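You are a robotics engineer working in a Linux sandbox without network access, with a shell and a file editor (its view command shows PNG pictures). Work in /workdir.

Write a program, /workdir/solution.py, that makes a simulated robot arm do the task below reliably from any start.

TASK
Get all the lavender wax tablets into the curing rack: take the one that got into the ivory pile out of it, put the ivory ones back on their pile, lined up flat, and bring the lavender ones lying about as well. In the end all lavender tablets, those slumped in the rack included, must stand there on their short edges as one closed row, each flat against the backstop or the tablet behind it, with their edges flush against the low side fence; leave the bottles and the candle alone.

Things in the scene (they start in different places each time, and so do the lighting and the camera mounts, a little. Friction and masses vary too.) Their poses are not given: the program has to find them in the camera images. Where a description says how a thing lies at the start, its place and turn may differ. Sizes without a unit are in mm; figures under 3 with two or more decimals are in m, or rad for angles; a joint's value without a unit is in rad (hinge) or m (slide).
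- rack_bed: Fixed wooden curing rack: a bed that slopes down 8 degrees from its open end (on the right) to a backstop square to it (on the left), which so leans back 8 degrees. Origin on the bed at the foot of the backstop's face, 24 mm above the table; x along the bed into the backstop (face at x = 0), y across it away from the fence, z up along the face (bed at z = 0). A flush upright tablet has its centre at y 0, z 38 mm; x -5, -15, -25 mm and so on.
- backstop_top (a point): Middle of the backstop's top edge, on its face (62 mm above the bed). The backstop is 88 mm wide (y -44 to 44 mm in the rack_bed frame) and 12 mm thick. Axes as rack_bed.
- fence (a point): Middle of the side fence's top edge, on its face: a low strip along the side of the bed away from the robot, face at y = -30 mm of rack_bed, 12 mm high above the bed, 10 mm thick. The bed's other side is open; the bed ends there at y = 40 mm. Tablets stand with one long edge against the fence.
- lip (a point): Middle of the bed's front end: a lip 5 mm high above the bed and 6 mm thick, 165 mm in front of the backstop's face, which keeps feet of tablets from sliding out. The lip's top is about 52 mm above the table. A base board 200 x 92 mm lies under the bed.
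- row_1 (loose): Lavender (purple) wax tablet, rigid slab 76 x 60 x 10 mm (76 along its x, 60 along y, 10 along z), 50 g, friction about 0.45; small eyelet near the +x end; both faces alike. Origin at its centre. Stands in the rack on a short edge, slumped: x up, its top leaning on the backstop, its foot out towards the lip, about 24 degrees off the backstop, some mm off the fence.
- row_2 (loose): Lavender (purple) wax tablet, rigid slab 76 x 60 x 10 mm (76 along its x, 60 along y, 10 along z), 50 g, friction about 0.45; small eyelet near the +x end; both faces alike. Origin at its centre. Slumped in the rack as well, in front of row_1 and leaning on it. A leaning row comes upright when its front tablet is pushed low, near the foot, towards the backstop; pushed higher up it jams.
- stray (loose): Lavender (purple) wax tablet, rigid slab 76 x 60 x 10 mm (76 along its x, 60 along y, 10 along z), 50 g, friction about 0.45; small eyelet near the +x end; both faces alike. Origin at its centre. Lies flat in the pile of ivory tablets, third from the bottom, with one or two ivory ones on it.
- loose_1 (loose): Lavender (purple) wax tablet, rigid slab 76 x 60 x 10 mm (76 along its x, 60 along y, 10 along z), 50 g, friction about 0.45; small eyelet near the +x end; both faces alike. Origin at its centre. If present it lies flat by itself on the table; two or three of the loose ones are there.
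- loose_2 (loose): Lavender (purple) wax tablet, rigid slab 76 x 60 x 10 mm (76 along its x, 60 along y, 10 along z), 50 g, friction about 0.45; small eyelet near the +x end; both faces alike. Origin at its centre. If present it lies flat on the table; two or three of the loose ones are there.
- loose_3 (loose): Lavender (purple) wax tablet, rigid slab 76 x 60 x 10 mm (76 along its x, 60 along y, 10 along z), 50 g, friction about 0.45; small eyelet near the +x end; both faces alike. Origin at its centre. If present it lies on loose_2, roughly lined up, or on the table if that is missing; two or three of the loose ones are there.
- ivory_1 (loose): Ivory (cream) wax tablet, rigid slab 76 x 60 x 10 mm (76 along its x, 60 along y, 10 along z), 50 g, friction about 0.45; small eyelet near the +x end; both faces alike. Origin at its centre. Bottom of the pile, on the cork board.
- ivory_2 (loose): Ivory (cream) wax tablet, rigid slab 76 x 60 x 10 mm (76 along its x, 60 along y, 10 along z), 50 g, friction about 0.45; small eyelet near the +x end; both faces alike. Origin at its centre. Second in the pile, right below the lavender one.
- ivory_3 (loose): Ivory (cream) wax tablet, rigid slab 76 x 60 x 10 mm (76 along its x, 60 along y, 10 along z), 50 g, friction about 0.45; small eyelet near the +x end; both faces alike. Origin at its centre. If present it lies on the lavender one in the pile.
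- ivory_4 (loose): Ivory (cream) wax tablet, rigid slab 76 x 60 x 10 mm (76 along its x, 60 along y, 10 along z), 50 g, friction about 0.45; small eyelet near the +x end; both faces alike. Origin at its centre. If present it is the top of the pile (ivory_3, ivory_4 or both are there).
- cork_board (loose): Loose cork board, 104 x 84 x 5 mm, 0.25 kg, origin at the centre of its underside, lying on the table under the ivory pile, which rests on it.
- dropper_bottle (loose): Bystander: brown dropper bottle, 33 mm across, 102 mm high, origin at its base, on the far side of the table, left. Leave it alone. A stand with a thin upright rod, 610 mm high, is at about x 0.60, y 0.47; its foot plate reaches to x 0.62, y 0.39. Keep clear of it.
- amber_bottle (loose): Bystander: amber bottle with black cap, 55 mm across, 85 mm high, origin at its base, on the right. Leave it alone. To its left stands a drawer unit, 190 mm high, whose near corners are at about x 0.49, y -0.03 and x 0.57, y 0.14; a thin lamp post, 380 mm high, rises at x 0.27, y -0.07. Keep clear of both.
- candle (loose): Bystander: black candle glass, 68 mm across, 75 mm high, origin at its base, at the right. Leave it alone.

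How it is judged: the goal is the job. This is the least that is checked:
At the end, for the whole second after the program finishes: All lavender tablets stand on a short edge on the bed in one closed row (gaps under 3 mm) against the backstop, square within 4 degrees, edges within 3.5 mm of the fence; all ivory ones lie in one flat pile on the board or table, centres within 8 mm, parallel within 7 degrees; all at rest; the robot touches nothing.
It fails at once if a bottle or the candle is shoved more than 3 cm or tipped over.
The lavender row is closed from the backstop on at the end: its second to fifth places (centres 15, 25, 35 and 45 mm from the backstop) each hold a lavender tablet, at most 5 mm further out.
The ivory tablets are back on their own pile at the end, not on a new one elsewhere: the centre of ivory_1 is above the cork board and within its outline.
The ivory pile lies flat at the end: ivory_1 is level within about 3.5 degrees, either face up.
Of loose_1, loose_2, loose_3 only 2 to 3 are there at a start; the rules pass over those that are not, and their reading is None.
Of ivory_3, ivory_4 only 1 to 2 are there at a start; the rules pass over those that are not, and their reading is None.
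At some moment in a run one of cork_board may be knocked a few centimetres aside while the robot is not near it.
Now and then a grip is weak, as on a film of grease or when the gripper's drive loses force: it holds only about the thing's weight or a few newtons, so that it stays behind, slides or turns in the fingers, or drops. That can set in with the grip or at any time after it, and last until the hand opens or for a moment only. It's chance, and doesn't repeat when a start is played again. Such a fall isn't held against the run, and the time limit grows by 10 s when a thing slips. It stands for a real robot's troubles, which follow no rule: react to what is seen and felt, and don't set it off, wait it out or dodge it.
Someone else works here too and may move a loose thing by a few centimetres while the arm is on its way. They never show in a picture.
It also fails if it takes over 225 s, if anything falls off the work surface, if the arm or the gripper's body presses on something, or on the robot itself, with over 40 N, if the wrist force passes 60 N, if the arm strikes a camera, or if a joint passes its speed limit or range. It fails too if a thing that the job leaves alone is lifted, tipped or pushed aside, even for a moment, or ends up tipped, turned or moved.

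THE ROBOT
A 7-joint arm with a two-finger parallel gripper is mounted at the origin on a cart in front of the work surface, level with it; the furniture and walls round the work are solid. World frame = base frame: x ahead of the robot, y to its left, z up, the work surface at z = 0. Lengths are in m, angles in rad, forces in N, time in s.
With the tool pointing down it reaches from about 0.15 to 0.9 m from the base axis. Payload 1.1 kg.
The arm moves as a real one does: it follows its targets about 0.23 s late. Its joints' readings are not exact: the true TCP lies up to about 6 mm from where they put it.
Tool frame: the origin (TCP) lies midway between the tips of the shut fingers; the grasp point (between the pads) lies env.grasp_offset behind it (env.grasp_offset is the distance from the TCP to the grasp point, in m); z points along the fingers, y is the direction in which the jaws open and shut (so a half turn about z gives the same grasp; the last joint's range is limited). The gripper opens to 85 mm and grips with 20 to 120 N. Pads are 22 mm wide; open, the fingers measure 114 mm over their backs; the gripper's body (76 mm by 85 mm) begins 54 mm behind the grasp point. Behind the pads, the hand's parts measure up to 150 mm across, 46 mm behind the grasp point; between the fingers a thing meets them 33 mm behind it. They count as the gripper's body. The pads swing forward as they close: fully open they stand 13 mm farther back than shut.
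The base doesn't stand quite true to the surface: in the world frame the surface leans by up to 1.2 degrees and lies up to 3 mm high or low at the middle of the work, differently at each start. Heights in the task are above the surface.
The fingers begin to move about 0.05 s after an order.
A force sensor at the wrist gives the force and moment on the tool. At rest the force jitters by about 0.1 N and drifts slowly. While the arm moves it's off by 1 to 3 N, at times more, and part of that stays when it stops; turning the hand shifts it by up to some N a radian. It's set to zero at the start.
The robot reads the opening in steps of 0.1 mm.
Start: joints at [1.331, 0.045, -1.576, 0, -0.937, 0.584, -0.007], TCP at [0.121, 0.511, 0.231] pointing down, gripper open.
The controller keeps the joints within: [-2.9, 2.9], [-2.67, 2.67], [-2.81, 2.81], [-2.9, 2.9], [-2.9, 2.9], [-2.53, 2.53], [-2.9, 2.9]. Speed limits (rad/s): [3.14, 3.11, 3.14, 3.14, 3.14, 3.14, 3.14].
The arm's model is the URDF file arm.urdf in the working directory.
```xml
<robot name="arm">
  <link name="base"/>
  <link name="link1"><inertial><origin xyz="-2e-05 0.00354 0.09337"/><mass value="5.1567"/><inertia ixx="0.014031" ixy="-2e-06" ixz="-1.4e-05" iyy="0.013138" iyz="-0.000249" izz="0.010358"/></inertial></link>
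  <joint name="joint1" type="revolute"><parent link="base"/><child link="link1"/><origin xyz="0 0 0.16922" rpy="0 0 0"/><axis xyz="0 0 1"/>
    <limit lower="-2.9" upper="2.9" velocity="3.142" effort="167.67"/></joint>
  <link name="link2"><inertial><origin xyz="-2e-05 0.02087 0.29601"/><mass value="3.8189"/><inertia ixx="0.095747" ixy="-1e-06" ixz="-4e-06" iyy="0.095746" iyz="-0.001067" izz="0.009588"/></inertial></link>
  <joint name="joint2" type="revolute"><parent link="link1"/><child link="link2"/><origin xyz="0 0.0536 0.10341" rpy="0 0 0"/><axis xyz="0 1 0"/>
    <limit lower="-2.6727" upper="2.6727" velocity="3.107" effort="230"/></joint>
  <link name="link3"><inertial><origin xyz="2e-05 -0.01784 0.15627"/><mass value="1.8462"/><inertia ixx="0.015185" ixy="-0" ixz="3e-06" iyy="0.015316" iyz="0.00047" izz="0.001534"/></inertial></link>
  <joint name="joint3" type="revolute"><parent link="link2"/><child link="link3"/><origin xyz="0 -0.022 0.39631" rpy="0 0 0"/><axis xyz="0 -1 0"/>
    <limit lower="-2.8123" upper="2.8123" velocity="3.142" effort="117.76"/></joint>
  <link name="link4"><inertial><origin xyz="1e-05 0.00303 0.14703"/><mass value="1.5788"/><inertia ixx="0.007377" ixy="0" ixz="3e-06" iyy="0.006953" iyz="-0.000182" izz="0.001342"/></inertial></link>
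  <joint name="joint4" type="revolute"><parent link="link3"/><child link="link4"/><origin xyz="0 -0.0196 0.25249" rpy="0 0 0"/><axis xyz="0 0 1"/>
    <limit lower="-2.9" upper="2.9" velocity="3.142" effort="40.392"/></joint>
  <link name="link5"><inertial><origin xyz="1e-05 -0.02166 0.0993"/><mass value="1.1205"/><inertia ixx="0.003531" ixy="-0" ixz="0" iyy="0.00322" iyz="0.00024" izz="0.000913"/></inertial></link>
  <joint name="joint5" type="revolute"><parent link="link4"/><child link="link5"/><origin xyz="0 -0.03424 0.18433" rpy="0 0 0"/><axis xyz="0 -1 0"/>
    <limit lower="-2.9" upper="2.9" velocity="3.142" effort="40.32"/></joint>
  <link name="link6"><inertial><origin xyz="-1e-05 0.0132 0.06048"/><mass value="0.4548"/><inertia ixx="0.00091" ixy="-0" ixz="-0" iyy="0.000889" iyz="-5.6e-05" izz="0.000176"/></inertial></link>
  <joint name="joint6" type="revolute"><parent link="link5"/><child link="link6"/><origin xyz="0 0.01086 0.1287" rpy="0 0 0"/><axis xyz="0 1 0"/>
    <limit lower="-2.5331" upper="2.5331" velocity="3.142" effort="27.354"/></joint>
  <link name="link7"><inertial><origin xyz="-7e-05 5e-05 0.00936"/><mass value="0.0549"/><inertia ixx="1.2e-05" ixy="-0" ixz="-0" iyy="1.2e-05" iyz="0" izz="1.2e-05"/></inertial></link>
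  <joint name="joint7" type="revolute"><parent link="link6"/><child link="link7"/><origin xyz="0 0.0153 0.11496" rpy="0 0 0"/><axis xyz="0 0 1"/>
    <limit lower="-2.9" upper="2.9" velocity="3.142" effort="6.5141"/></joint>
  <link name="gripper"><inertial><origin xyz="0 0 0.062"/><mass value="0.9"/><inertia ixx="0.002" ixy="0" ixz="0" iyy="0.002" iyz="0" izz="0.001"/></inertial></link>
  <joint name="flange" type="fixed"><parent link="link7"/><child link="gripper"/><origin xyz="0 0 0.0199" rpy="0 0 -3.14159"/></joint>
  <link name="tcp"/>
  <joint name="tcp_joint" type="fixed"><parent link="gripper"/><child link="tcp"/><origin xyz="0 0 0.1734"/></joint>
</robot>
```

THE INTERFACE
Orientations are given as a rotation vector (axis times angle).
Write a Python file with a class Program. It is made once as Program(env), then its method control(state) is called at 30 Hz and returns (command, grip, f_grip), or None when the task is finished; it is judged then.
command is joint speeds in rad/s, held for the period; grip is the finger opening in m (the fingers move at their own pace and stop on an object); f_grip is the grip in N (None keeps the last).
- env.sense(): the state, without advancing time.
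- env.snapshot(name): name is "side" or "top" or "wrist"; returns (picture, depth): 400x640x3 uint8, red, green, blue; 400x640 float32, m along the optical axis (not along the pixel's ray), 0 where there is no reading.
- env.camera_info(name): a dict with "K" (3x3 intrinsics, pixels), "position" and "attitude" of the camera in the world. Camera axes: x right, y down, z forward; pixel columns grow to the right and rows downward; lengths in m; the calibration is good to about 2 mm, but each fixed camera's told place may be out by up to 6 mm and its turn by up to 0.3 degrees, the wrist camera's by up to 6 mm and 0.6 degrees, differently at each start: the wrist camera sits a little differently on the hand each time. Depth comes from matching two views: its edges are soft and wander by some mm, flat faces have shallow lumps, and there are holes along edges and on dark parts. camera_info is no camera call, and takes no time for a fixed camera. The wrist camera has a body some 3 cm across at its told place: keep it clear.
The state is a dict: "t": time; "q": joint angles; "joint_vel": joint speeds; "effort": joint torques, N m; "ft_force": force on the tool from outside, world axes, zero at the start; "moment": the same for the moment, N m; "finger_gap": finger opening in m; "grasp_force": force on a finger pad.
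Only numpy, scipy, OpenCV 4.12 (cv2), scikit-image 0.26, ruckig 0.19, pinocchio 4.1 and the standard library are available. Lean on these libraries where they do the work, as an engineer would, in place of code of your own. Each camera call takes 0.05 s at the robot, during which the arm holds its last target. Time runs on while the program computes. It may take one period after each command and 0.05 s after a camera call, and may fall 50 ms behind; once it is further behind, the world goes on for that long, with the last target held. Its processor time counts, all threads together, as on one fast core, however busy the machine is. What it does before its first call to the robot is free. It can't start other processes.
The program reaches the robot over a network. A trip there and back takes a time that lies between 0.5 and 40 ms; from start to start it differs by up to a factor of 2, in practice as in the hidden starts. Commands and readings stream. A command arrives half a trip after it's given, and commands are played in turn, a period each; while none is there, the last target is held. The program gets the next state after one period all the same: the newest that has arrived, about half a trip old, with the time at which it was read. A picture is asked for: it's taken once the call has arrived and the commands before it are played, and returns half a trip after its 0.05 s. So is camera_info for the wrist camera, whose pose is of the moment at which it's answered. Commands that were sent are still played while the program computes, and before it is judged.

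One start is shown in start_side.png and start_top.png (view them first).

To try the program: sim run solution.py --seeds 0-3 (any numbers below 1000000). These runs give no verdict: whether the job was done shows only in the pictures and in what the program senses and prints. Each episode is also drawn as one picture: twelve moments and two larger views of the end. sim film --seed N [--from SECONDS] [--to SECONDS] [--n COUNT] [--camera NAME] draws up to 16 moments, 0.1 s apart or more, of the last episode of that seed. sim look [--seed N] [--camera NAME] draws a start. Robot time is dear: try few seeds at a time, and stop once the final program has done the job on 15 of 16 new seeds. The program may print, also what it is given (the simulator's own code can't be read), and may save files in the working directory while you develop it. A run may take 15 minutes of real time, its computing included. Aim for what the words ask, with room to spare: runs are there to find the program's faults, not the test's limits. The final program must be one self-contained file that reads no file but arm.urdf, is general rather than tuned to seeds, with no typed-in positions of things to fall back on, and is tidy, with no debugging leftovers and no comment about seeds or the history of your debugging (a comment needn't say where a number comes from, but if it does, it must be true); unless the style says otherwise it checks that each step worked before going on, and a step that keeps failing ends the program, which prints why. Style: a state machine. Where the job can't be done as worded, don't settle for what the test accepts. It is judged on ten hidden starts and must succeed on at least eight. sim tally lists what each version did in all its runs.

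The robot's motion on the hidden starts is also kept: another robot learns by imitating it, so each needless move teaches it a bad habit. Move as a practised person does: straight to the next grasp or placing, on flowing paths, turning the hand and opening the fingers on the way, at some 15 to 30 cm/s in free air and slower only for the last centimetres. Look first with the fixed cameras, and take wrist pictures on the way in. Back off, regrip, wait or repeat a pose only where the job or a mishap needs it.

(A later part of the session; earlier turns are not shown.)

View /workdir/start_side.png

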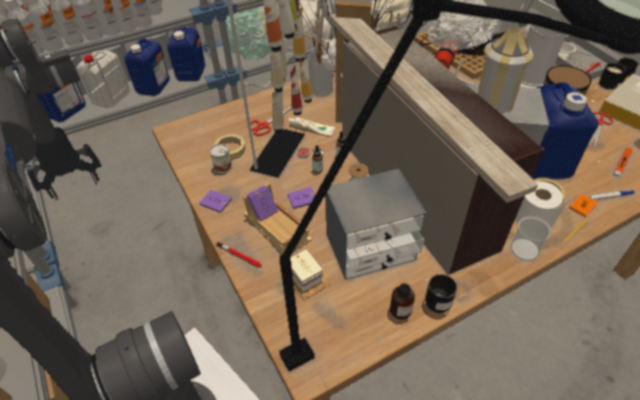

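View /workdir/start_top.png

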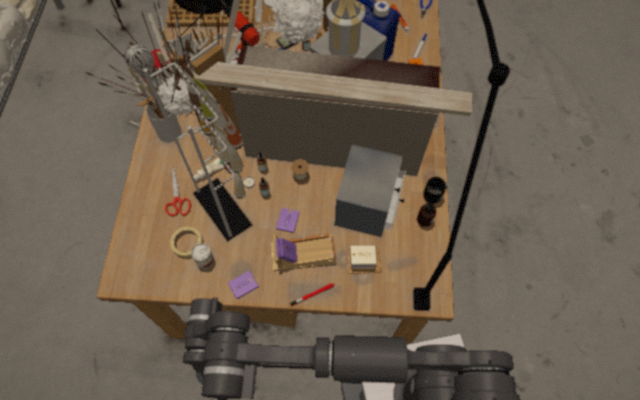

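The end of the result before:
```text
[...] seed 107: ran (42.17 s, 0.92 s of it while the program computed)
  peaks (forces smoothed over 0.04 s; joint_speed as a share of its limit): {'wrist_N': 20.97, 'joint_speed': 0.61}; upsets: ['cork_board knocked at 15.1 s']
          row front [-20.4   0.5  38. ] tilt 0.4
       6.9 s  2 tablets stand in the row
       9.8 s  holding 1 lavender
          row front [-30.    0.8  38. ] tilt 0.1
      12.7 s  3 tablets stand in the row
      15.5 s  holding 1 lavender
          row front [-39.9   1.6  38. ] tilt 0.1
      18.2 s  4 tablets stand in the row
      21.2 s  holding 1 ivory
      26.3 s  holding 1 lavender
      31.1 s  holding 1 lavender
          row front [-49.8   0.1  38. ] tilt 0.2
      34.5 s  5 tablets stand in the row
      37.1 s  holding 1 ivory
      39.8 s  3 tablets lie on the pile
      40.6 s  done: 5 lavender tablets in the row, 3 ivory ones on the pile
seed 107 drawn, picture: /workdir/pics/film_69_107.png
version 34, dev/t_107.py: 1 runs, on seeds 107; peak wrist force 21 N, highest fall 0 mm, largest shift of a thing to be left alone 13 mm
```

```bash
cd /workdir && python dev/sm.py 104 105 | grep -v check_row | cut -c1-80; cat > dev/q.py <<'E'
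from rb import *
for k in sys.argv[1:]:
    d,arm=load(k);L=d['log'][::2];st=d['standing'];posts=[(x, y, z, 0.008) for x, y, top in S.THIN_POSTS for z in np.arange(0, top, 0.01)]
    ob=S.Obstacles(np.vstack([st,posts]),[(S.pose([5,5,5]),[[0,0,0],[.1,.1,.1]])]);ob.FLOOR=-1;best=[]
    for l in L[40:]:
        c=arm.clearances(arm.frames([l['q']]),ob,S.hand_balls(l['finger_gap']))[0][0];cen=arm.balls(arm.frames([l['q']]),S.hand_balls(l['finger_gap']))[0][0]
        best.append((round(c.min()*1000),round(l['t'],1),l['name'],int(c.argmin()),cen[c.argmin()].round(2).tolist()))
    best.sort();o=[]
    for b in best:
        if all(abs(b[1]-x[1])>1.5 for x in o):o.append(b)
    print(k,o[:2])
E
OMP_NUM_THREADS=1 python dev/q.py 101 102 103 104 105 106 107 19 20 21 22
```

```text
seed 104
    0.3 upright_row  4.8s len 0.58 direct 0.45 zmax 0.23 vmax 0.29 cpu   55ms Fm
    5.1 flush_row   1.6s len 0.05 direct 0.03 zmax 0.05 vmax 0.15 cpu    4ms Fma
    6.8 pick        2.6s len 0.28 direct 0.12 zmax 0.10 vmax 0.30 cpu  180ms Fma
    9.3 lay_aside   3.0s len 0.40 direct 0.23 zmax 0.13 vmax 0.29 cpu  134ms Fma
   12.4 pick        3.5s len 0.11 direct 0.01 zmax 0.05 vmax 0.17 cpu  149ms Fma
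   15.8 stand       3.2s len 0.21 direct 0.11 zmax 0.10 vmax 0.15 cpu   71ms Fma
   19.1 pick        2.6s len 0.26 direct 0.14 zmax 0.10 vmax 0.27 cpu  537ms Fma
   21.8 lay_aside   2.1s len 0.07 direct 0.00 zmax 0.04 vmax 0.17 cpu  145ms Fma
   23.8 pick        3.4s len 0.11 direct 0.01 zmax 0.05 vmax 0.18 cpu  285ms Fma
   27.2 stand       3.0s len 0.25 direct 0.15 zmax 0.11 vmax 0.17 cpu  147ms Fma
   30.3 pick        2.5s len 0.31 direct 0.19 zmax 0.13 vmax 0.28 cpu  252ms Fma
   32.9 lay_aside   2.5s len 0.20 direct 0.14 zmax 0.07 vmax 0.26 cpu  115ms Fma
   35.3 pick        2.1s len 0.27 direct 0.14 zmax 0.11 vmax 0.29 cpu  256ms Fma
   37.4 pick        2.0s len 0.10 direct 0.02 zmax 0.07 vmax 0.20 cpu  379ms Fma
   39.4 stand       2.9s len 0.25 direct 0.18 zmax 0.10 vmax 0.17 cpu  127ms Fma
   42.4 pick        3.4s len 0.36 direct 0.31 zmax 0.09 vmax 0.25 cpu  443ms Fma
   45.8 restack     3.2s len 0.26 direct 0.11 zmax 0.08 vmax 0.19 cpu  130ms Fma
   48.9 finish      0.9s len 0.05 direct 0.05 zmax 0.07 vmax 0.18 cpu   46ms Fma
seed 105
    0.3 upright_row  5.1s len 0.63 direct 0.48 zmax 0.23 vmax 0.28 cpu   87ms Fm
    5.3 flush_row   1.6s len 0.05 direct 0.03 zmax 0.05 vmax 0.13 cpu    8ms Fma
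    7.0 pick        2.6s len 0.32 direct 0.14 zmax 0.12 vmax 0.28 cpu  193ms Fma
    9.6 lay_aside   2.3s len 0.07 direct 0.00 zmax 0.03 vmax 0.16 cpu  235ms Fma
   11.9 pick        1.8s len 0.07 direct 0.01 zmax 0.03 vmax 0.19 cpu  180ms Fma
   13.8 stand       2.8s len 0.30 direct 0.16 zmax 0.12 vmax 0.29 cpu  113ms Fma
   16.6 pick        2.1s len 0.27 direct 0.18 zmax 0.15 vmax 0.28 cpu  213ms Fma
   18.7 pick        1.7s len 0.15 direct 0.14 zmax 0.11 vmax 0.22 cpu   95ms Fma
   20.4 stand       3.3s len 0.46 direct 0.28 zmax 0.18 vmax 0.26 cpu  128ms Fma
   23.9 pick        3.1s len 0.34 direct 0.22 zmax 0.13 vmax 0.25 cpu  233ms Fma
   26.9 lay_aside   2.5s len 0.21 direct 0.14 zmax 0.06 vmax 0.24 cpu  143ms Fma
   29.4 pick        3.3s len 0.43 direct 0.14 zmax 0.08 vmax 0.29 cpu  503ms Fma
   32.7 stand       2.8s len 0.26 direct 0.20 zmax 0.10 vmax 0.27 cpu  152ms Fma
   35.6 pick        3.1s len 0.45 direct 0.34 zmax 0.09 vmax 0.28 cpu  780ms Fma
   38.8 restack     2.8s len 0.27 direct 0.14 zmax 0.09 vmax 0.28 cpu  224ms Fma
   41.5 finish      0.9s len 0.05 direct 0.05 zmax 0.07 vmax 0.18 cpu  105ms Fma
101 [(-1, 21.1, 'pick', 23, [0.48, 0.01, 0.19]), (8, 25.8, 'pick', 30, [0.49, 0.04, 0.09])]
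102 [(4, 33.0, 'pick', 31, [0.57, 0.47, 0.08]), (10, 43.2, 'finish', 30, [0.5, 0.05, 0.13])]
103 [(8, 42.7, 'pick', 20, [0.48, 0.09, 0.22]), (9, 28.1, 'pick', 21, [0.48, 0.5, 0.09])]
104 [(6, 46.0, 'restack', 16, [0.29, -0.02, 0.27]), (8, 21.3, 'pick', 30, [0.68, 0.31, 0.06])]
105 [(7, 26.0, 'pick', 41, [0.49, 0.05, 0.18]), (8, 16.9, 'pick', 19, [0.46, 0.04, 0.21])]
106 [(13, 30.4, 'pick', 32, [0.55, 0.16, 0.15]), (18, 19.9, 'pick', 32, [0.55, 0.17, 0.16])]
Traceback (most recent call last):
  File "/workdir/dev/q.py", line 8, in <module>
    best.sort();o=[]
    ~~~~~~~~~^^
TypeError: '<' not supported between instances of 'NoneType' and 'str'
```

```bash
cd /workdir && PYTHONPATH=dev python - <<'P'
from ed import Ed
e=Ed()
e.rep('''    def travel(self, a, b):''','''    def can_correct(self, goal, planned, posture, obstacles):
        """Whether a move may be bent from its planned end to goal: it is near, and the arm and the hand's body fit."""
        shift, turn = apart(goal, planned)
        if shift > 0.018 or turn > 0.2:
            return False
        frames, hand = self.arm.frames([self.arm.nearby(posture, goal)]), self.hand()
        return self.arm.clearances(frames, obstacles, hand[hand[:, 3] > 0.015])[0].min() > -0.001

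    def travel(self, a, b):''')
e.rep('''            shift, turn = apart(grasp.tcp(stack.face), goal)
            if stack.seen == self.now:''','''            if stack.seen == self.now:''')
e.rep('''            if shift > 0.018 or turn > 0.2:
                raise Mishap("the tablet lies elsewhere")''','''            if not self.can_correct(grasp.tcp(stack.face), goal, posture, obstacles):
                raise Mishap("the tablet lies elsewhere")''')
e.rep('''            shift, turn = apart(at(0, 0), goal)
            if shift > 0.018 or turn > 0.2:
                raise Mishap("the pile lies elsewhere", self.name)''','''            if not self.can_correct(at(0, 0), goal, posture, obstacles):
                raise Mishap("the place to lay it on lies elsewhere", self.name)''')
e.save()
P
awk 'length>120' solution.py; sed -n '/    def pick(self)/,/    def take_from/p' solution.py; cp solution.py dev/v3.py; sim run solution.py --seeds 200-205 | grep -v "holding\|tablets stand\|printed"
```

```text
    def pick(self):
        """Go to the target, correcting from wrist pictures on the way, and grip it."""
        scene, stack = self.scene, self.target
        layers, lavender, obstacles = self.layers_to_take(stack), stack.lavender, scene.obstacles()
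        self.lost_at = stack.face[:3, 3]
        for _, grasp, posture in self.grasps(stack, layers, obstacles):
            goal = grasp.tcp(stack.face)
            back = way_back(goal, stack.face[:3, 2])
            approach = [shifted(goal, d * back) for d in (0.1, 0.06, 0.025, 0)]
            path = self.route(approach, posture, obstacles, grasp.opening)
            if path is not None:
                break
        else:
            raise Mishap("no clear grasp", "drag" if stack.seen > self.now - 1 else "search")

        def aim(last):
            if last and stack.seen > self.now - 0.3:
                return grasp.tcp(stack.face)
            view = self.look()
            if stack not in scene.stacks or (self.layers_to_take(stack), stack.lavender) != (layers, lavender):
                raise Mishap("the stack is not as expected")
            if stack.seen == self.now:
                scene.note_surroundings(view, stack)
            elif last and stack.seen < self.now - 0.7 and not (stack.seen > self.now - 6 and view.shows(stack.face)):
                raise Mishap("the tablet is not in view", "search")
            if not self.can_correct(grasp.tcp(stack.face), goal, posture, obstacles):
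                raise Mishap("the tablet lies elsewhere")
            if stack.seen == self.now and not scene.room_for_fingers(grasp.tcp(stack.face), grasp.opening):
                raise Mishap("something is in the fingers' way")
            return grasp.tcp(stack.face)

        yield from self.follow(path, aim, (0.13, 0.08, 0.045, 0.03), gap=grasp.opening)
        self.leave_along(0.035 * back)
        self.look()
        off = inv(stack.face) @ self.arm.tcp(self.q) @ inv(grasp.tcp(stack.face)) @ stack.face
        if np.linalg.norm(off[:3, 3]) > 0.005 or apart(off, np.eye(4))[1] > 0.1:
            raise Mishap("the tablet lies elsewhere")
        better = "from close by there is room for a grip that saves regripping"
        if (lavender and not grasp.to_rack and not self.failures[better]
                and self.rack_grasps(stack.face, scene.obstacles(), enough=1)):
            raise Mishap(better)
        if abs(off[2, 3]) > 0.0015:
            yield from self.slide(grasp.tcp(stack.face))
            self.leave_along(0.035 * back)
        yield from self.settle()
        self.grip = grasp.width - 2.5 * SQUEEZE
        yield
        self.locate([scene.pile])       # from here the arm seldom hides it
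        yield from self.set_fingers(self.grip)
        if not self.gripping(grasp.width):
            yield from self.set_fingers(grasp.opening)
            raise Mishap("the fingers did not close on the tablet", "search")

        self.load = grasp.load(lavender)
        self.note_load(inv(self.tcp()) @ stack.face)
        self.leave_along(0.028 * unit(stack.face[:3, 2] + UP))
        self.errand = "stand" if grasp.to_rack else "restack" if self.goes_on_pile(stack) else "lay_aside"
        self.take_from(stack, grasp.layers)
        self.report(f"holding {grasp.layers} {'lavender' if lavender else 'ivory'}")
        return self.errand

    def take_from(self, stack, layers):
seed 200: ran (54.84 s, 0.73 s of it while the program computed)
  peaks (forces smoothed over 0.04 s; joint_speed as a share of its limit): {'wrist_N': 21.87, 'joint_speed': 0.68}
       9.0 s  pick: from close by there is room for a grip that saves regripping
      52.4 s  4 tablets lie on the pile
      53.4 s  done: 6 lavender tablets in the row, 4 ivory ones on the pile
seed 201: ran (60.18 s, 0.84 s of it while the program computed)
  peaks (forces smoothed over 0.04 s; joint_speed as a share of its limit): {'wrist_N': 26.27, 'joint_speed': 0.65}; upsets: ['cork_board knocked at 41.7 s']
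      47.7 s  restack: the tablet slipped out of the hand
      52.2 s  3 tablets lie on the pile
      57.8 s  4 tablets lie on the pile
      58.7 s  done: 6 lavender tablets in the row, 4 ivory ones on the pile
seed 202: ran (43.02 s, 0.72 s of it while the program computed)
  peaks (forces smoothed over 0.04 s; joint_speed as a share of its limit): {'wrist_N': 20.9, 'joint_speed': 0.63}; upsets: ['cork_board knocked at 17.0 s']
      40.7 s  3 tablets lie on the pile
      41.6 s  done: 5 lavender tablets in the row, 3 ivory ones on the pile
seed 203: ran (44.56 s, 0.9 s of it while the program computed)
  peaks (forces smoothed over 0.04 s; joint_speed as a share of its limit): {'wrist_N': 20.45, 'joint_speed': 0.68}; upsets: ['loose_1 was moved 23 mm at 2.4 s', 'cork_board knocked at 22.9 s']
      26.2 s  pick: the tablet lies elsewhere
      42.2 s  3 tablets lie on the pile
      43.1 s  done: 5 lavender tablets in the row, 3 ivory ones on the pile
seed 204: ran (37.84 s, 0.44 s of it while the program computed)
  peaks (forces smoothed over 0.04 s; joint_speed as a share of its limit): {'wrist_N': 18.57, 'joint_speed': 0.62}
      35.4 s  4 tablets lie on the pile
      36.4 s  done: 5 lavender tablets in the row, 4 ivory ones on the pile
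seed 205: ran (36.83 s, 0.16 s of it while the program computed)
  peaks (forces smoothed over 0.04 s; joint_speed as a share of its limit): {'wrist_N': 17.98, 'joint_speed': 0.69}
      34.4 s  4 tablets lie on the pile
      35.4 s  done: 5 lavender tablets in the row, 4 ivory ones on the pile
seed 200 drawn, picture: /workdir/pics/film_75_200.png
seed 201 drawn, picture: /workdir/pics/film_75_201.png
seed 202 drawn, picture: /workdir/pics/film_75_202.png
seed 203 drawn, picture: /workdir/pics/film_75_203.png
seed 204 drawn, picture: /workdir/pics/film_75_204.png
seed 205 drawn, picture: /workdir/pics/film_75_205.png
6 run
```

```bash
cd /workdir && cat > dev/ends.py <<'E'
import sys,glob,cv2,numpy as np,os
T=[]
for k in sys.argv[1:]:
    f=max(glob.glob(f'pics/film_*_{k}.png'),key=os.path.getmtime);im=cv2.imread(f)
    w=im[775:1075,130:470];t=cv2.resize(im[890:1010,810:1040],(575,300),interpolation=cv2.INTER_CUBIC)
    x=np.hstack([w,t]);cv2.putText(x,k,(5,22),0,.8,(0,255,0),2);T.append(x)
if len(T)%2:T.append(T[0]*0)
cv2.imwrite('pics/a.png',np.vstack([np.hstack(T[i:i+2]) for i in range(0,len(T),2)]))
E
python dev/ends.py 200 201 202 203 204 205; sim run solution.py --seeds 206-210 | grep -v "holding\|tablets stand\|printed"
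```

View /workdir/pics/a.png

```text
seed 206: ran (42.88 s, 0.71 s of it while the program computed)
  peaks (forces smoothed over 0.04 s; joint_speed as a share of its limit): {'wrist_N': 28.79, 'joint_speed': 0.57}; upsets: ['loose_1 was moved 22 mm at 3.0 s']
      40.5 s  3 tablets lie on the pile
      41.4 s  done: 5 lavender tablets in the row, 3 ivory ones on the pile
seed 207: ran (38.84 s, 0.54 s of it while the program computed)
  peaks (forces smoothed over 0.04 s; joint_speed as a share of its limit): {'wrist_N': 19.56, 'joint_speed': 0.51}; upsets: ['cork_board knocked at 6.6 s']
      20.9 s  pick: the tablet lies elsewhere
      36.4 s  4 tablets lie on the pile
      37.4 s  done: 5 lavender tablets in the row, 4 ivory ones on the pile
seed 208: ran (48.14 s, 0.94 s of it while the program computed)
  peaks (forces smoothed over 0.04 s; joint_speed as a share of its limit): {'wrist_N': 24.22, 'joint_speed': 0.67}; upsets: ['cork_board knocked at 35.0 s']
      20.7 s  pick: the tablet lies elsewhere
      33.2 s  stand: the tablet slipped out of the hand
      35.7 s  stand: the tablet slipped out of the hand
      45.8 s  3 tablets lie on the pile
      46.7 s  done: 5 lavender tablets in the row, 3 ivory ones on the pile
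seed 209: ran (56.28 s, 0.88 s of it while the program computed)
  peaks (forces smoothed over 0.04 s; joint_speed as a share of its limit): {'wrist_N': 24.4, 'joint_speed': 0.6}
      40.5 s  check_row: the row is not closed and flush
      49.7 s  restack: the pile is not in view
      53.9 s  3 tablets lie on the pile
      54.8 s  done: 6 lavender tablets in the row, 3 ivory ones on the pile
seed 210: ran (58.99 s, 0.88 s of it while the program computed)
  peaks (forces smoothed over 0.04 s; joint_speed as a share of its limit): {'wrist_N': 17.8, 'joint_speed': 0.68}; upsets: ['loose_1 was moved 23 mm at 6.0 s', 'cork_board knocked at 16.4 s']
      56.6 s  4 tablets lie on the pile
      57.5 s  done: 6 lavender tablets in the row, 4 ivory ones on the pile
seed 206 drawn, picture: /workdir/pics/film_80_206.png
seed 207 drawn, picture: /workdir/pics/film_80_207.png
seed 208 drawn, picture: /workdir/pics/film_80_208.png
seed 209 drawn, picture: /workdir/pics/film_80_209.png
seed 210 drawn, picture: /workdir/pics/film_80_210.png
5 run
```

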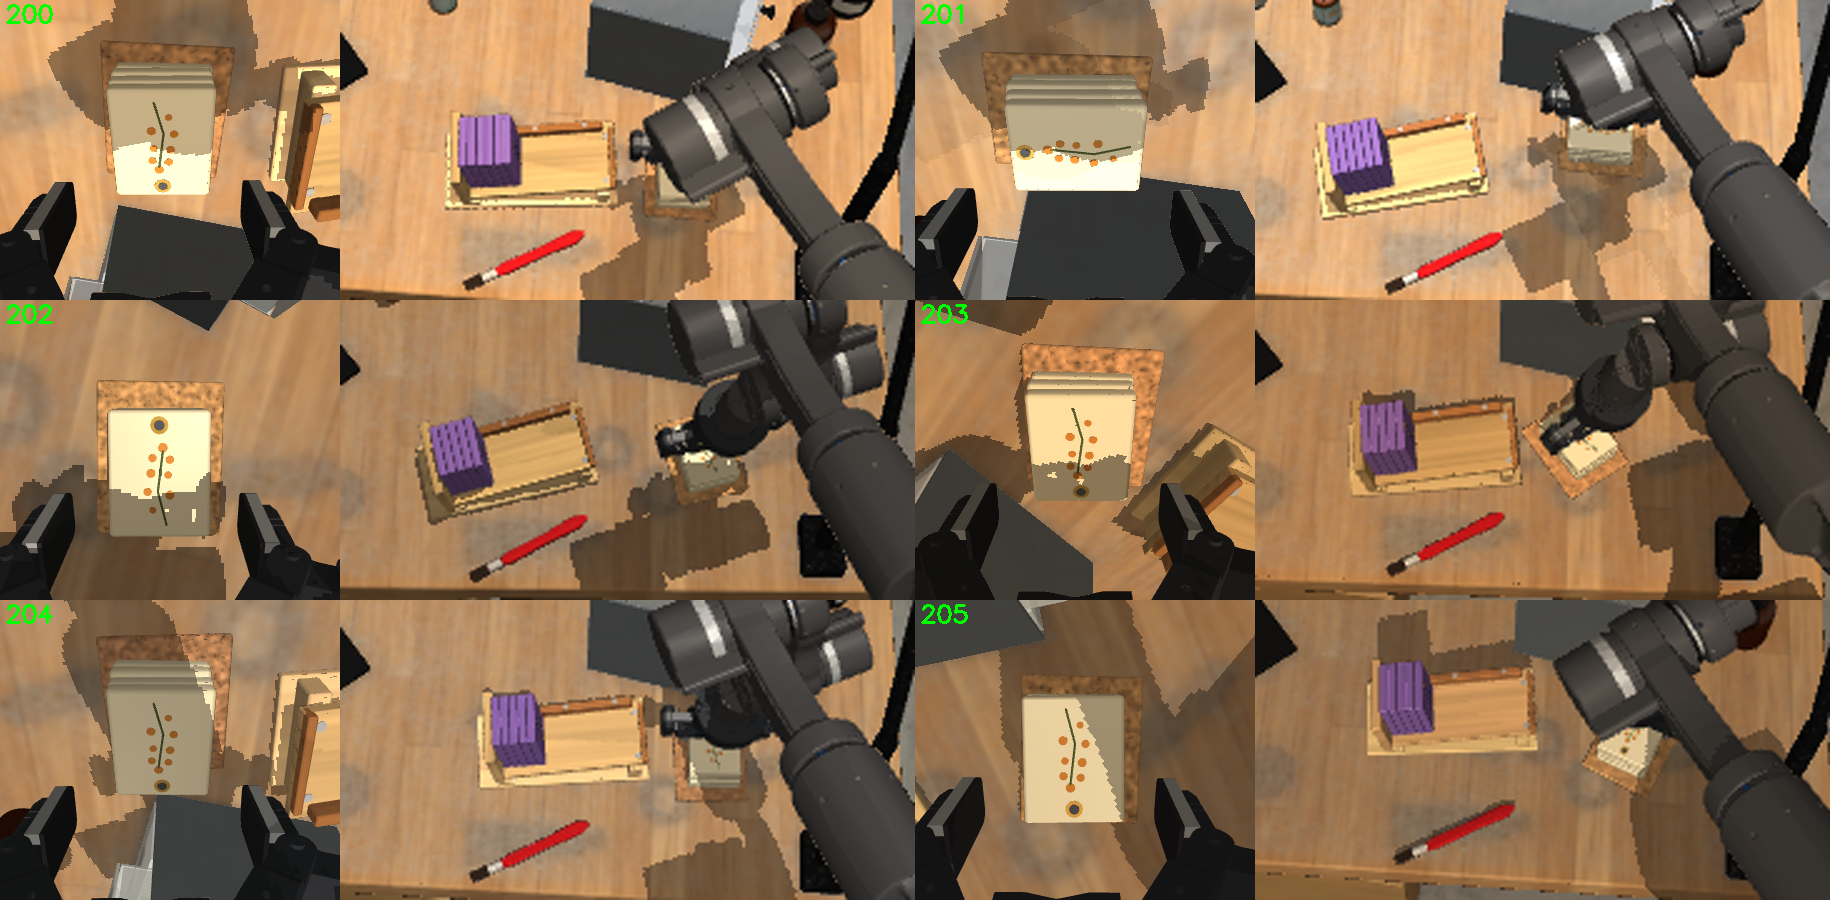

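```bash
cd /workdir && sim run solution.py --seeds 211-215 | grep -v "holding\|tablets stand\|printed"; python dev/ends.py $(seq 206 215); sim tally | tail -4; cmp solution.py dev/v3.py
```

View /workdir/pics/a.png

```text
seed 211: ran (57.98 s, 1.07 s of it while the program computed)
  peaks (forces smoothed over 0.04 s; joint_speed as a share of its limit): {'wrist_N': 25.68, 'joint_speed': 0.62}; upsets: ['loose_1 was moved 22 mm at 2.5 s', 'cork_board knocked at 16.2 s']
      21.9 s  pick: from close by there is room for a grip that saves regripping
      44.2 s  restack: no clear way to the pile
      50.3 s  3 tablets lie on the pile
      55.6 s  4 tablets lie on the pile
      56.5 s  done: 6 lavender tablets in the row, 4 ivory ones on the pile
seed 212: ran (32.02 s, 1.55 s of it while the program computed)
  peaks (forces smoothed over 0.04 s; joint_speed as a share of its limit): {'wrist_N': 15.9, 'joint_speed': 0.53}
      10.0 s  stand: the tablet slipped out of the hand
      14.1 s  stand: the hand met something
      28.9 s  pick: no clear grasp
      28.9 s  pick: no clear grasp
      28.9 s  pick: no clear grasp
      28.9 s  pick: no clear grasp
      28.9 s  pick: no clear grasp
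      28.9 s  giving up in pick: no clear grasp
seed 213: ran (42.3 s, 0.75 s of it while the program computed)
  peaks (forces smoothed over 0.04 s; joint_speed as a share of its limit): {'wrist_N': 21.12, 'joint_speed': 0.61}
      40.0 s  3 tablets lie on the pile
      40.9 s  done: 5 lavender tablets in the row, 3 ivory ones on the pile
seed 214: ran (38.96 s, 0.85 s of it while the program computed)
  peaks (forces smoothed over 0.04 s; joint_speed as a share of its limit): {'wrist_N': 22.08, 'joint_speed': 0.61}; upsets: ['cork_board knocked at 17.6 s']
      18.9 s  the row was not felt
      20.4 s  pick: the tablet lies elsewhere
      36.6 s  3 tablets lie on the pile
      37.5 s  done: 5 lavender tablets in the row, 3 ivory ones on the pile
seed 215: ran (36.93 s, 0.33 s of it while the program computed)
  peaks (forces smoothed over 0.04 s; joint_speed as a share of its limit): {'wrist_N': 18.7, 'joint_speed': 0.56}; upsets: ['loose_1 was moved 25 mm at 2.2 s']
      34.5 s  4 tablets lie on the pile
      35.5 s  done: 5 lavender tablets in the row, 4 ivory ones on the pile
seed 211 drawn, picture: /workdir/pics/film_85_211.png
seed 212 drawn, picture: /workdir/pics/film_85_212.png
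seed 213 drawn, picture: /workdir/pics/film_85_213.png
seed 214 drawn, picture: /workdir/pics/film_85_214.png
seed 215 drawn, picture: /workdir/pics/film_85_215.png
5 run
version 33, dev/t_106.py: 1 runs, on seeds 106; peak wrist force 16 N, highest fall 0 mm, largest shift of a thing to be left alone 1 mm
version 34, dev/t_107.py: 1 runs, on seeds 107; peak wrist force 21 N, highest fall 0 mm, largest shift of a thing to be left alone 13 mm
version 35, dev/t_105.py: 1 runs, on seeds 105; peak wrist force 26 N, highest fall 0 mm, largest shift of a thing to be left alone 0 mm
version 36, solution.py as it stands: 16 runs, on seeds 200-215; peak wrist force 29 N, highest fall 1 mm, largest shift of a thing to be left alone 41 mm
```

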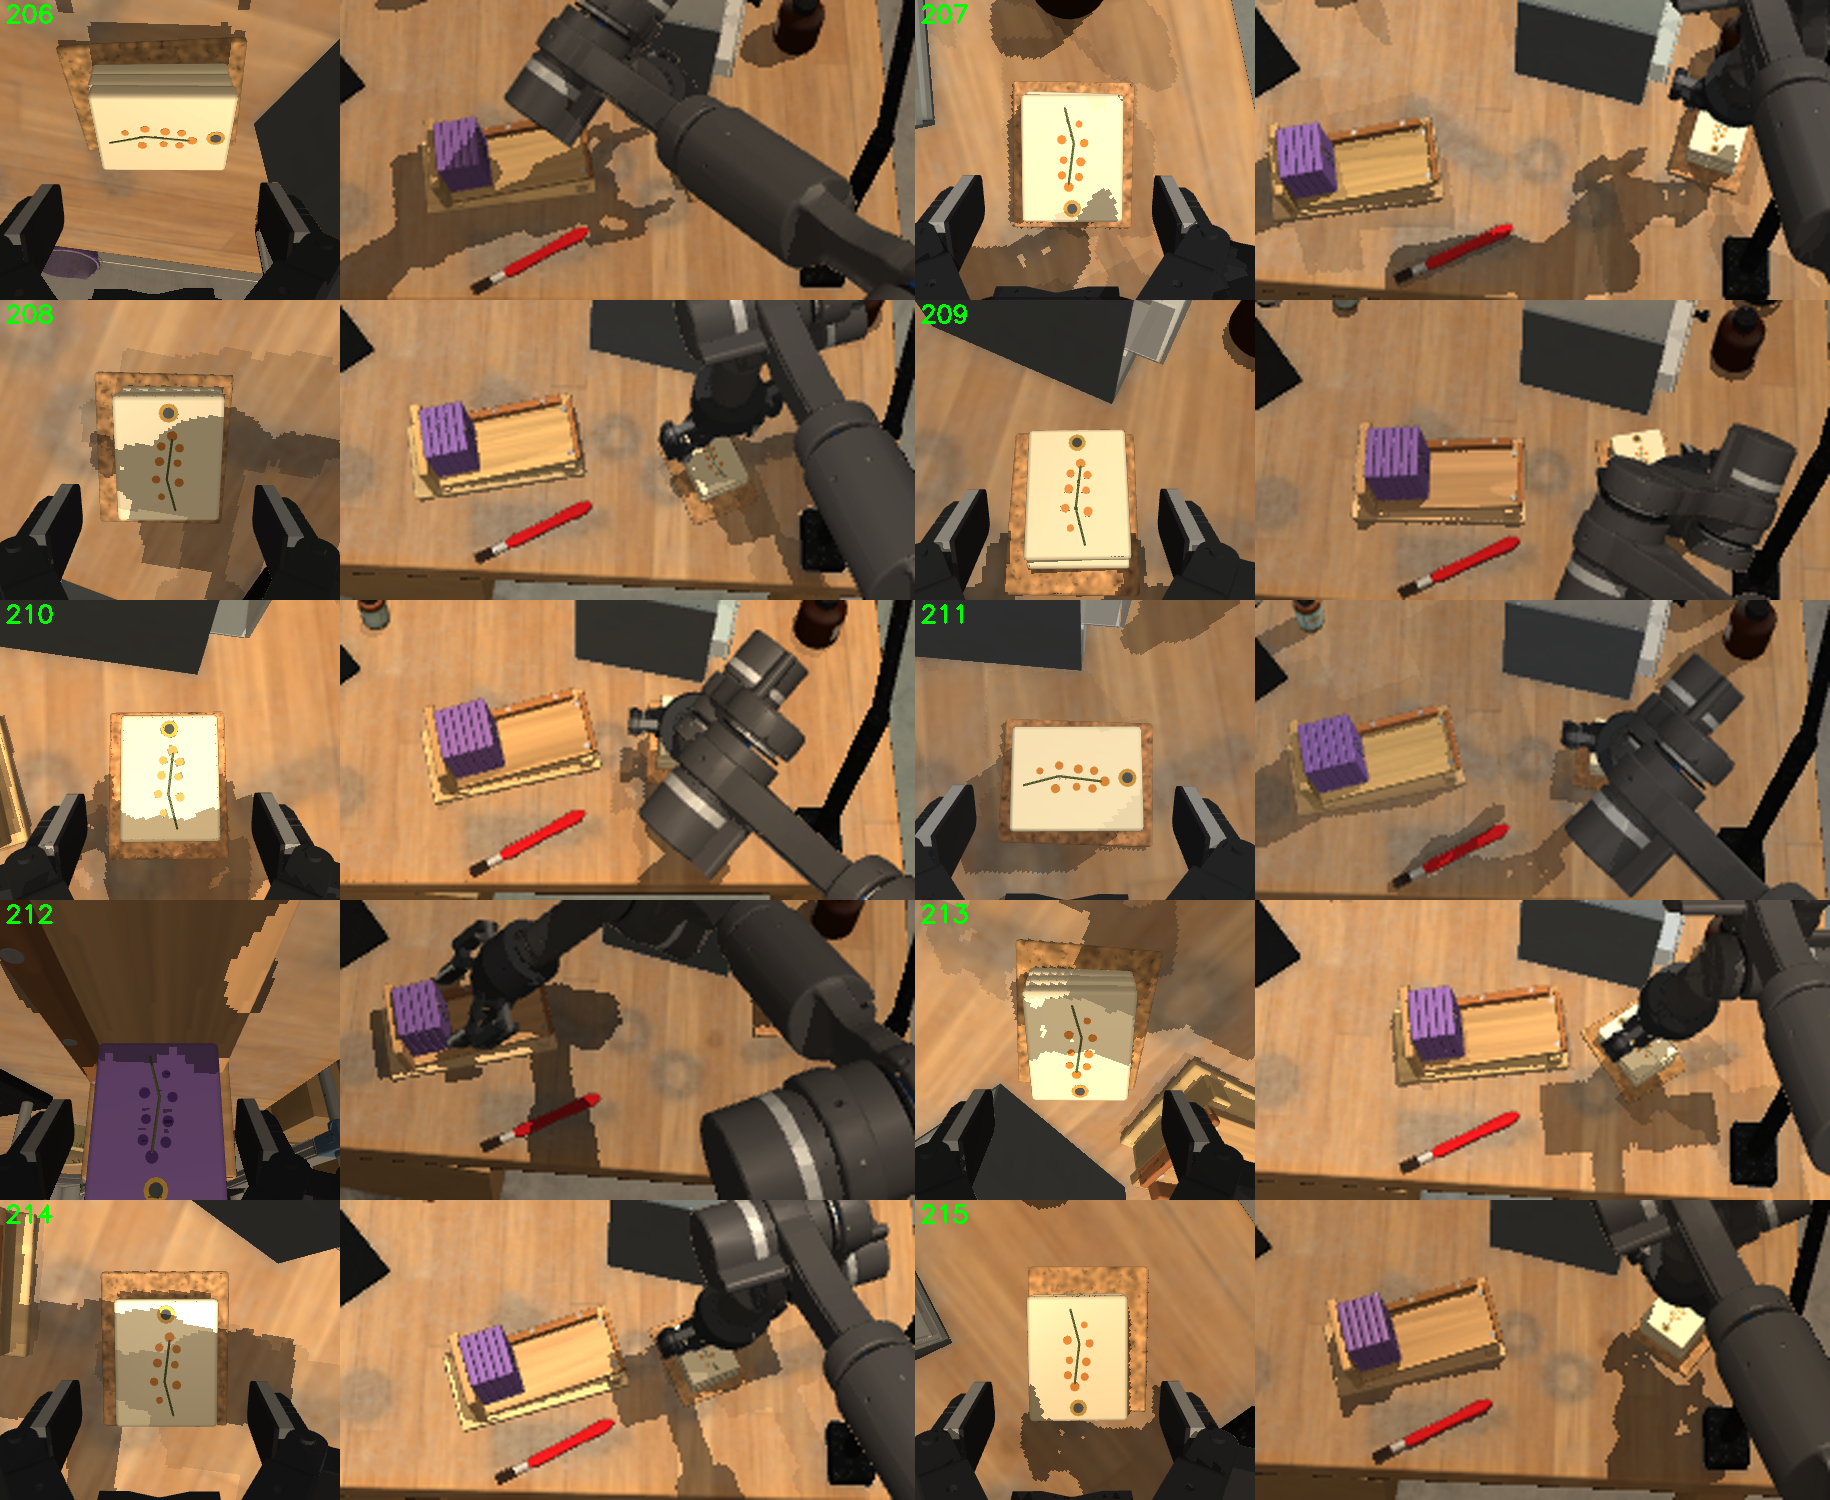

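View /workdir/pics/film_85_212.png

```bash
cd /workdir && grep -n -i "seed\|debug\|todo\|pickle\|open(" solution.py; grep -n "#" solution.py | cut -c1-150 | sed -n 1,70p; wc -l solution.py
```

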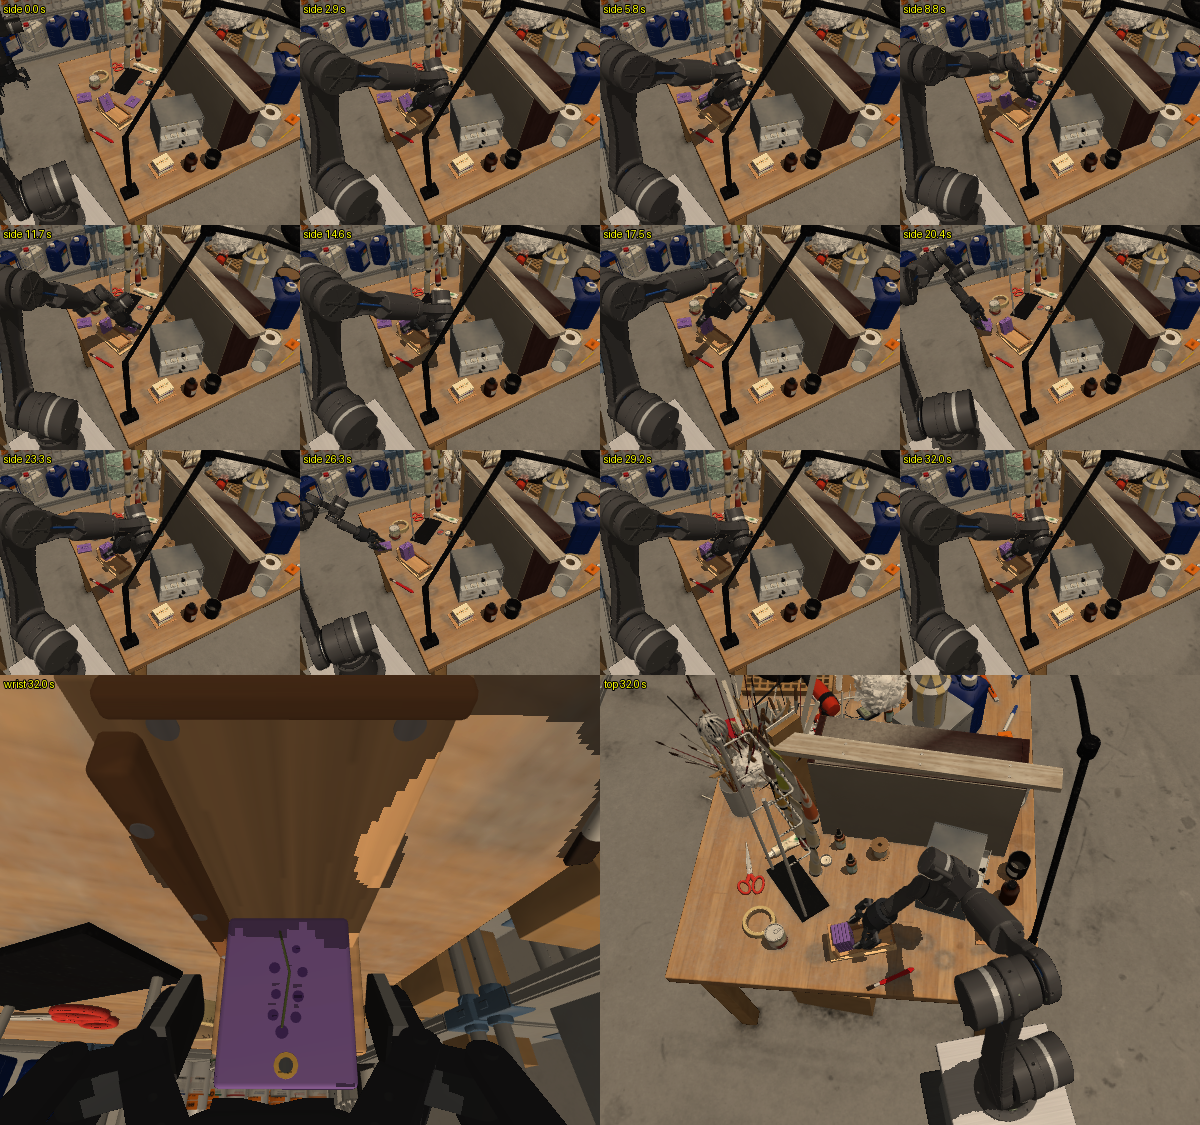

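```text
28:# Things
30:BOARD = 0.005                       # thickness of the cork board
31:BELOW_STRAY = 2                     # ivory tablets under the lavender one in the pile
34:RACK_PARTS = np.array([             # opposite corners in the rack frame
35:    [[-0.168, -0.040, -0.045], [0.000, 0.040, 0.000]],      # bed
36:    [[-0.156, -0.040, -0.010], [0.000, -0.030, 0.012]],     # fence
37:    [[-0.168, -0.030, -0.010], [-0.162, 0.040, 0.005]],     # lip
38:    [[0.000, -0.044, -0.020], [0.012, 0.044, 0.062]],       # backstop
41:THIN_POSTS = [(0.60, 0.47, 0.61), (0.27, -0.07, 0.38)]      # keep-out x, y, height from the task
42:AISLE_NORMAL, AISLE_DEPTH = np.array([0.964, -0.267, 0.0]), 0.26     # keep-out plane: shelving behind the cart
45:# Hand
48:NO_HAND = np.zeros((0, 4))          # a hand without balls, to check the arm's links alone
49:PALM_ROW = 358                      # the palm hides wrist pictures from about this row down
50:SQUEEZE = 0.007                     # a grip reads up to this much narrower than what it holds
51:PAD_LIFT = 0.0018                   # the pads' lowest corner stays this far above a tablet's underside
52:RACK_LEANS = np.radians([45, 38, 52, 30, 23])       # hand leans for standing a tablet up, best first
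53:FLAT_LEANS = np.radians([0, 13, -13, 26, -26, 38, -38])     # and for laying it down flat again
56:# Motion
60:SERVO_LAG = 0.10                    # the part of the arm's lag that is fed forward
63:REGRIP_COST = 5.0                   # costs of grasps are roughly in seconds
67:# ---------------------------------------------------------------------------------- geometry
166:# -------------------------------------------------------------------------------------- hand
219:# ---------------------------------------------------------------------------------- planning
271:    LINK_BALLS = np.array(          # joint index, centre in that joint's frame, radius
278:    WRIST_BALLS = np.array([(0, 0, -z, 0.04) for z in (0.21, 0.26, 0.308)])       # tool frame
279:    COLUMN_RADIUS, COLUMN_HEIGHT = 0.11, 0.40       # the robot's own base and shoulder
350:        q[0] = max(np.arctan2(wrist[1], wrist[0]), 0) + 0.3     # come in from the side away from the lamp
402:        # Near its ends the path may come as close to things as head and tail do by themselves.
470:# -------------------------------------------------------------------------------- perception
487:        self.maybe_ivory = (green > 0.74 * red) & (green > 55) & ~self.lavender     # in shadow it looks like wood
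628:    blur = (width - np.ptp(y)) / 2          # soft depth edges take this much off each side
657:        off_knuckle = z + 0.067 + 0.33 * (np.abs(y) - 0.058)        # from the knuckles' sloping faces
735:    low = 20                        # below this layer, what is seen from above reaches down to the table
748:    seen: float = -np.inf           # when the wrist camera last saw the face in full
750:    askew: bool = False             # a lower tablet sticks out
751:    misplaced: int = 0              # so many at the top have come down out of line
796:        self.row_foot = 0.0         # where the front tablet's foot is in the rack frame: how far out
797:        self.row_side = 0.003       # and how far off the fence
800:        self.standing = np.zeros((0, 4))            # tall clutter: x, y, z and margin
951:        taller = cKDTree(xy[(z > 0.003) & (beyond < 0.04)])        # the sides of other things pass every layer
1050:# ----------------------------------------------------------------------------- state machine
1062:    turn: float                     # of the face about its normal: which end the hand leans over
1097:        self.q = self.state["q"].copy()             # where the arm should be
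1101:        self.way_out = []           # offsets along which the hand has to leave the place where it is
1102:        self.world = np.eye(4)      # the world frame in the table frame
1107:        self.racked = ROW_AT_START  # the longest closed row seen so far
1108:        self.regrips = 0            # since a tablet last reached its place
1109:        self.failures = Counter()   # since the row last grew
1146:    # ------------------------------------------------------------------------------- sensing
1173:            # The first sight of the table gives its height as the arm's own joint readings have it.
1232:    # -------------------------------------------------------------------------------- moving
1351:    # ------------------------------------------------------------------------------ choosing
1480:    # -------------------------------------------------------------------------------- states
1506:        height = float(top.height(face[:3, 3])) + 0.0015        # from afar, soft edges make it look lower
1658:        self.locate([scene.pile])       # from here the arm seldom hides it
1919 solution.py
```

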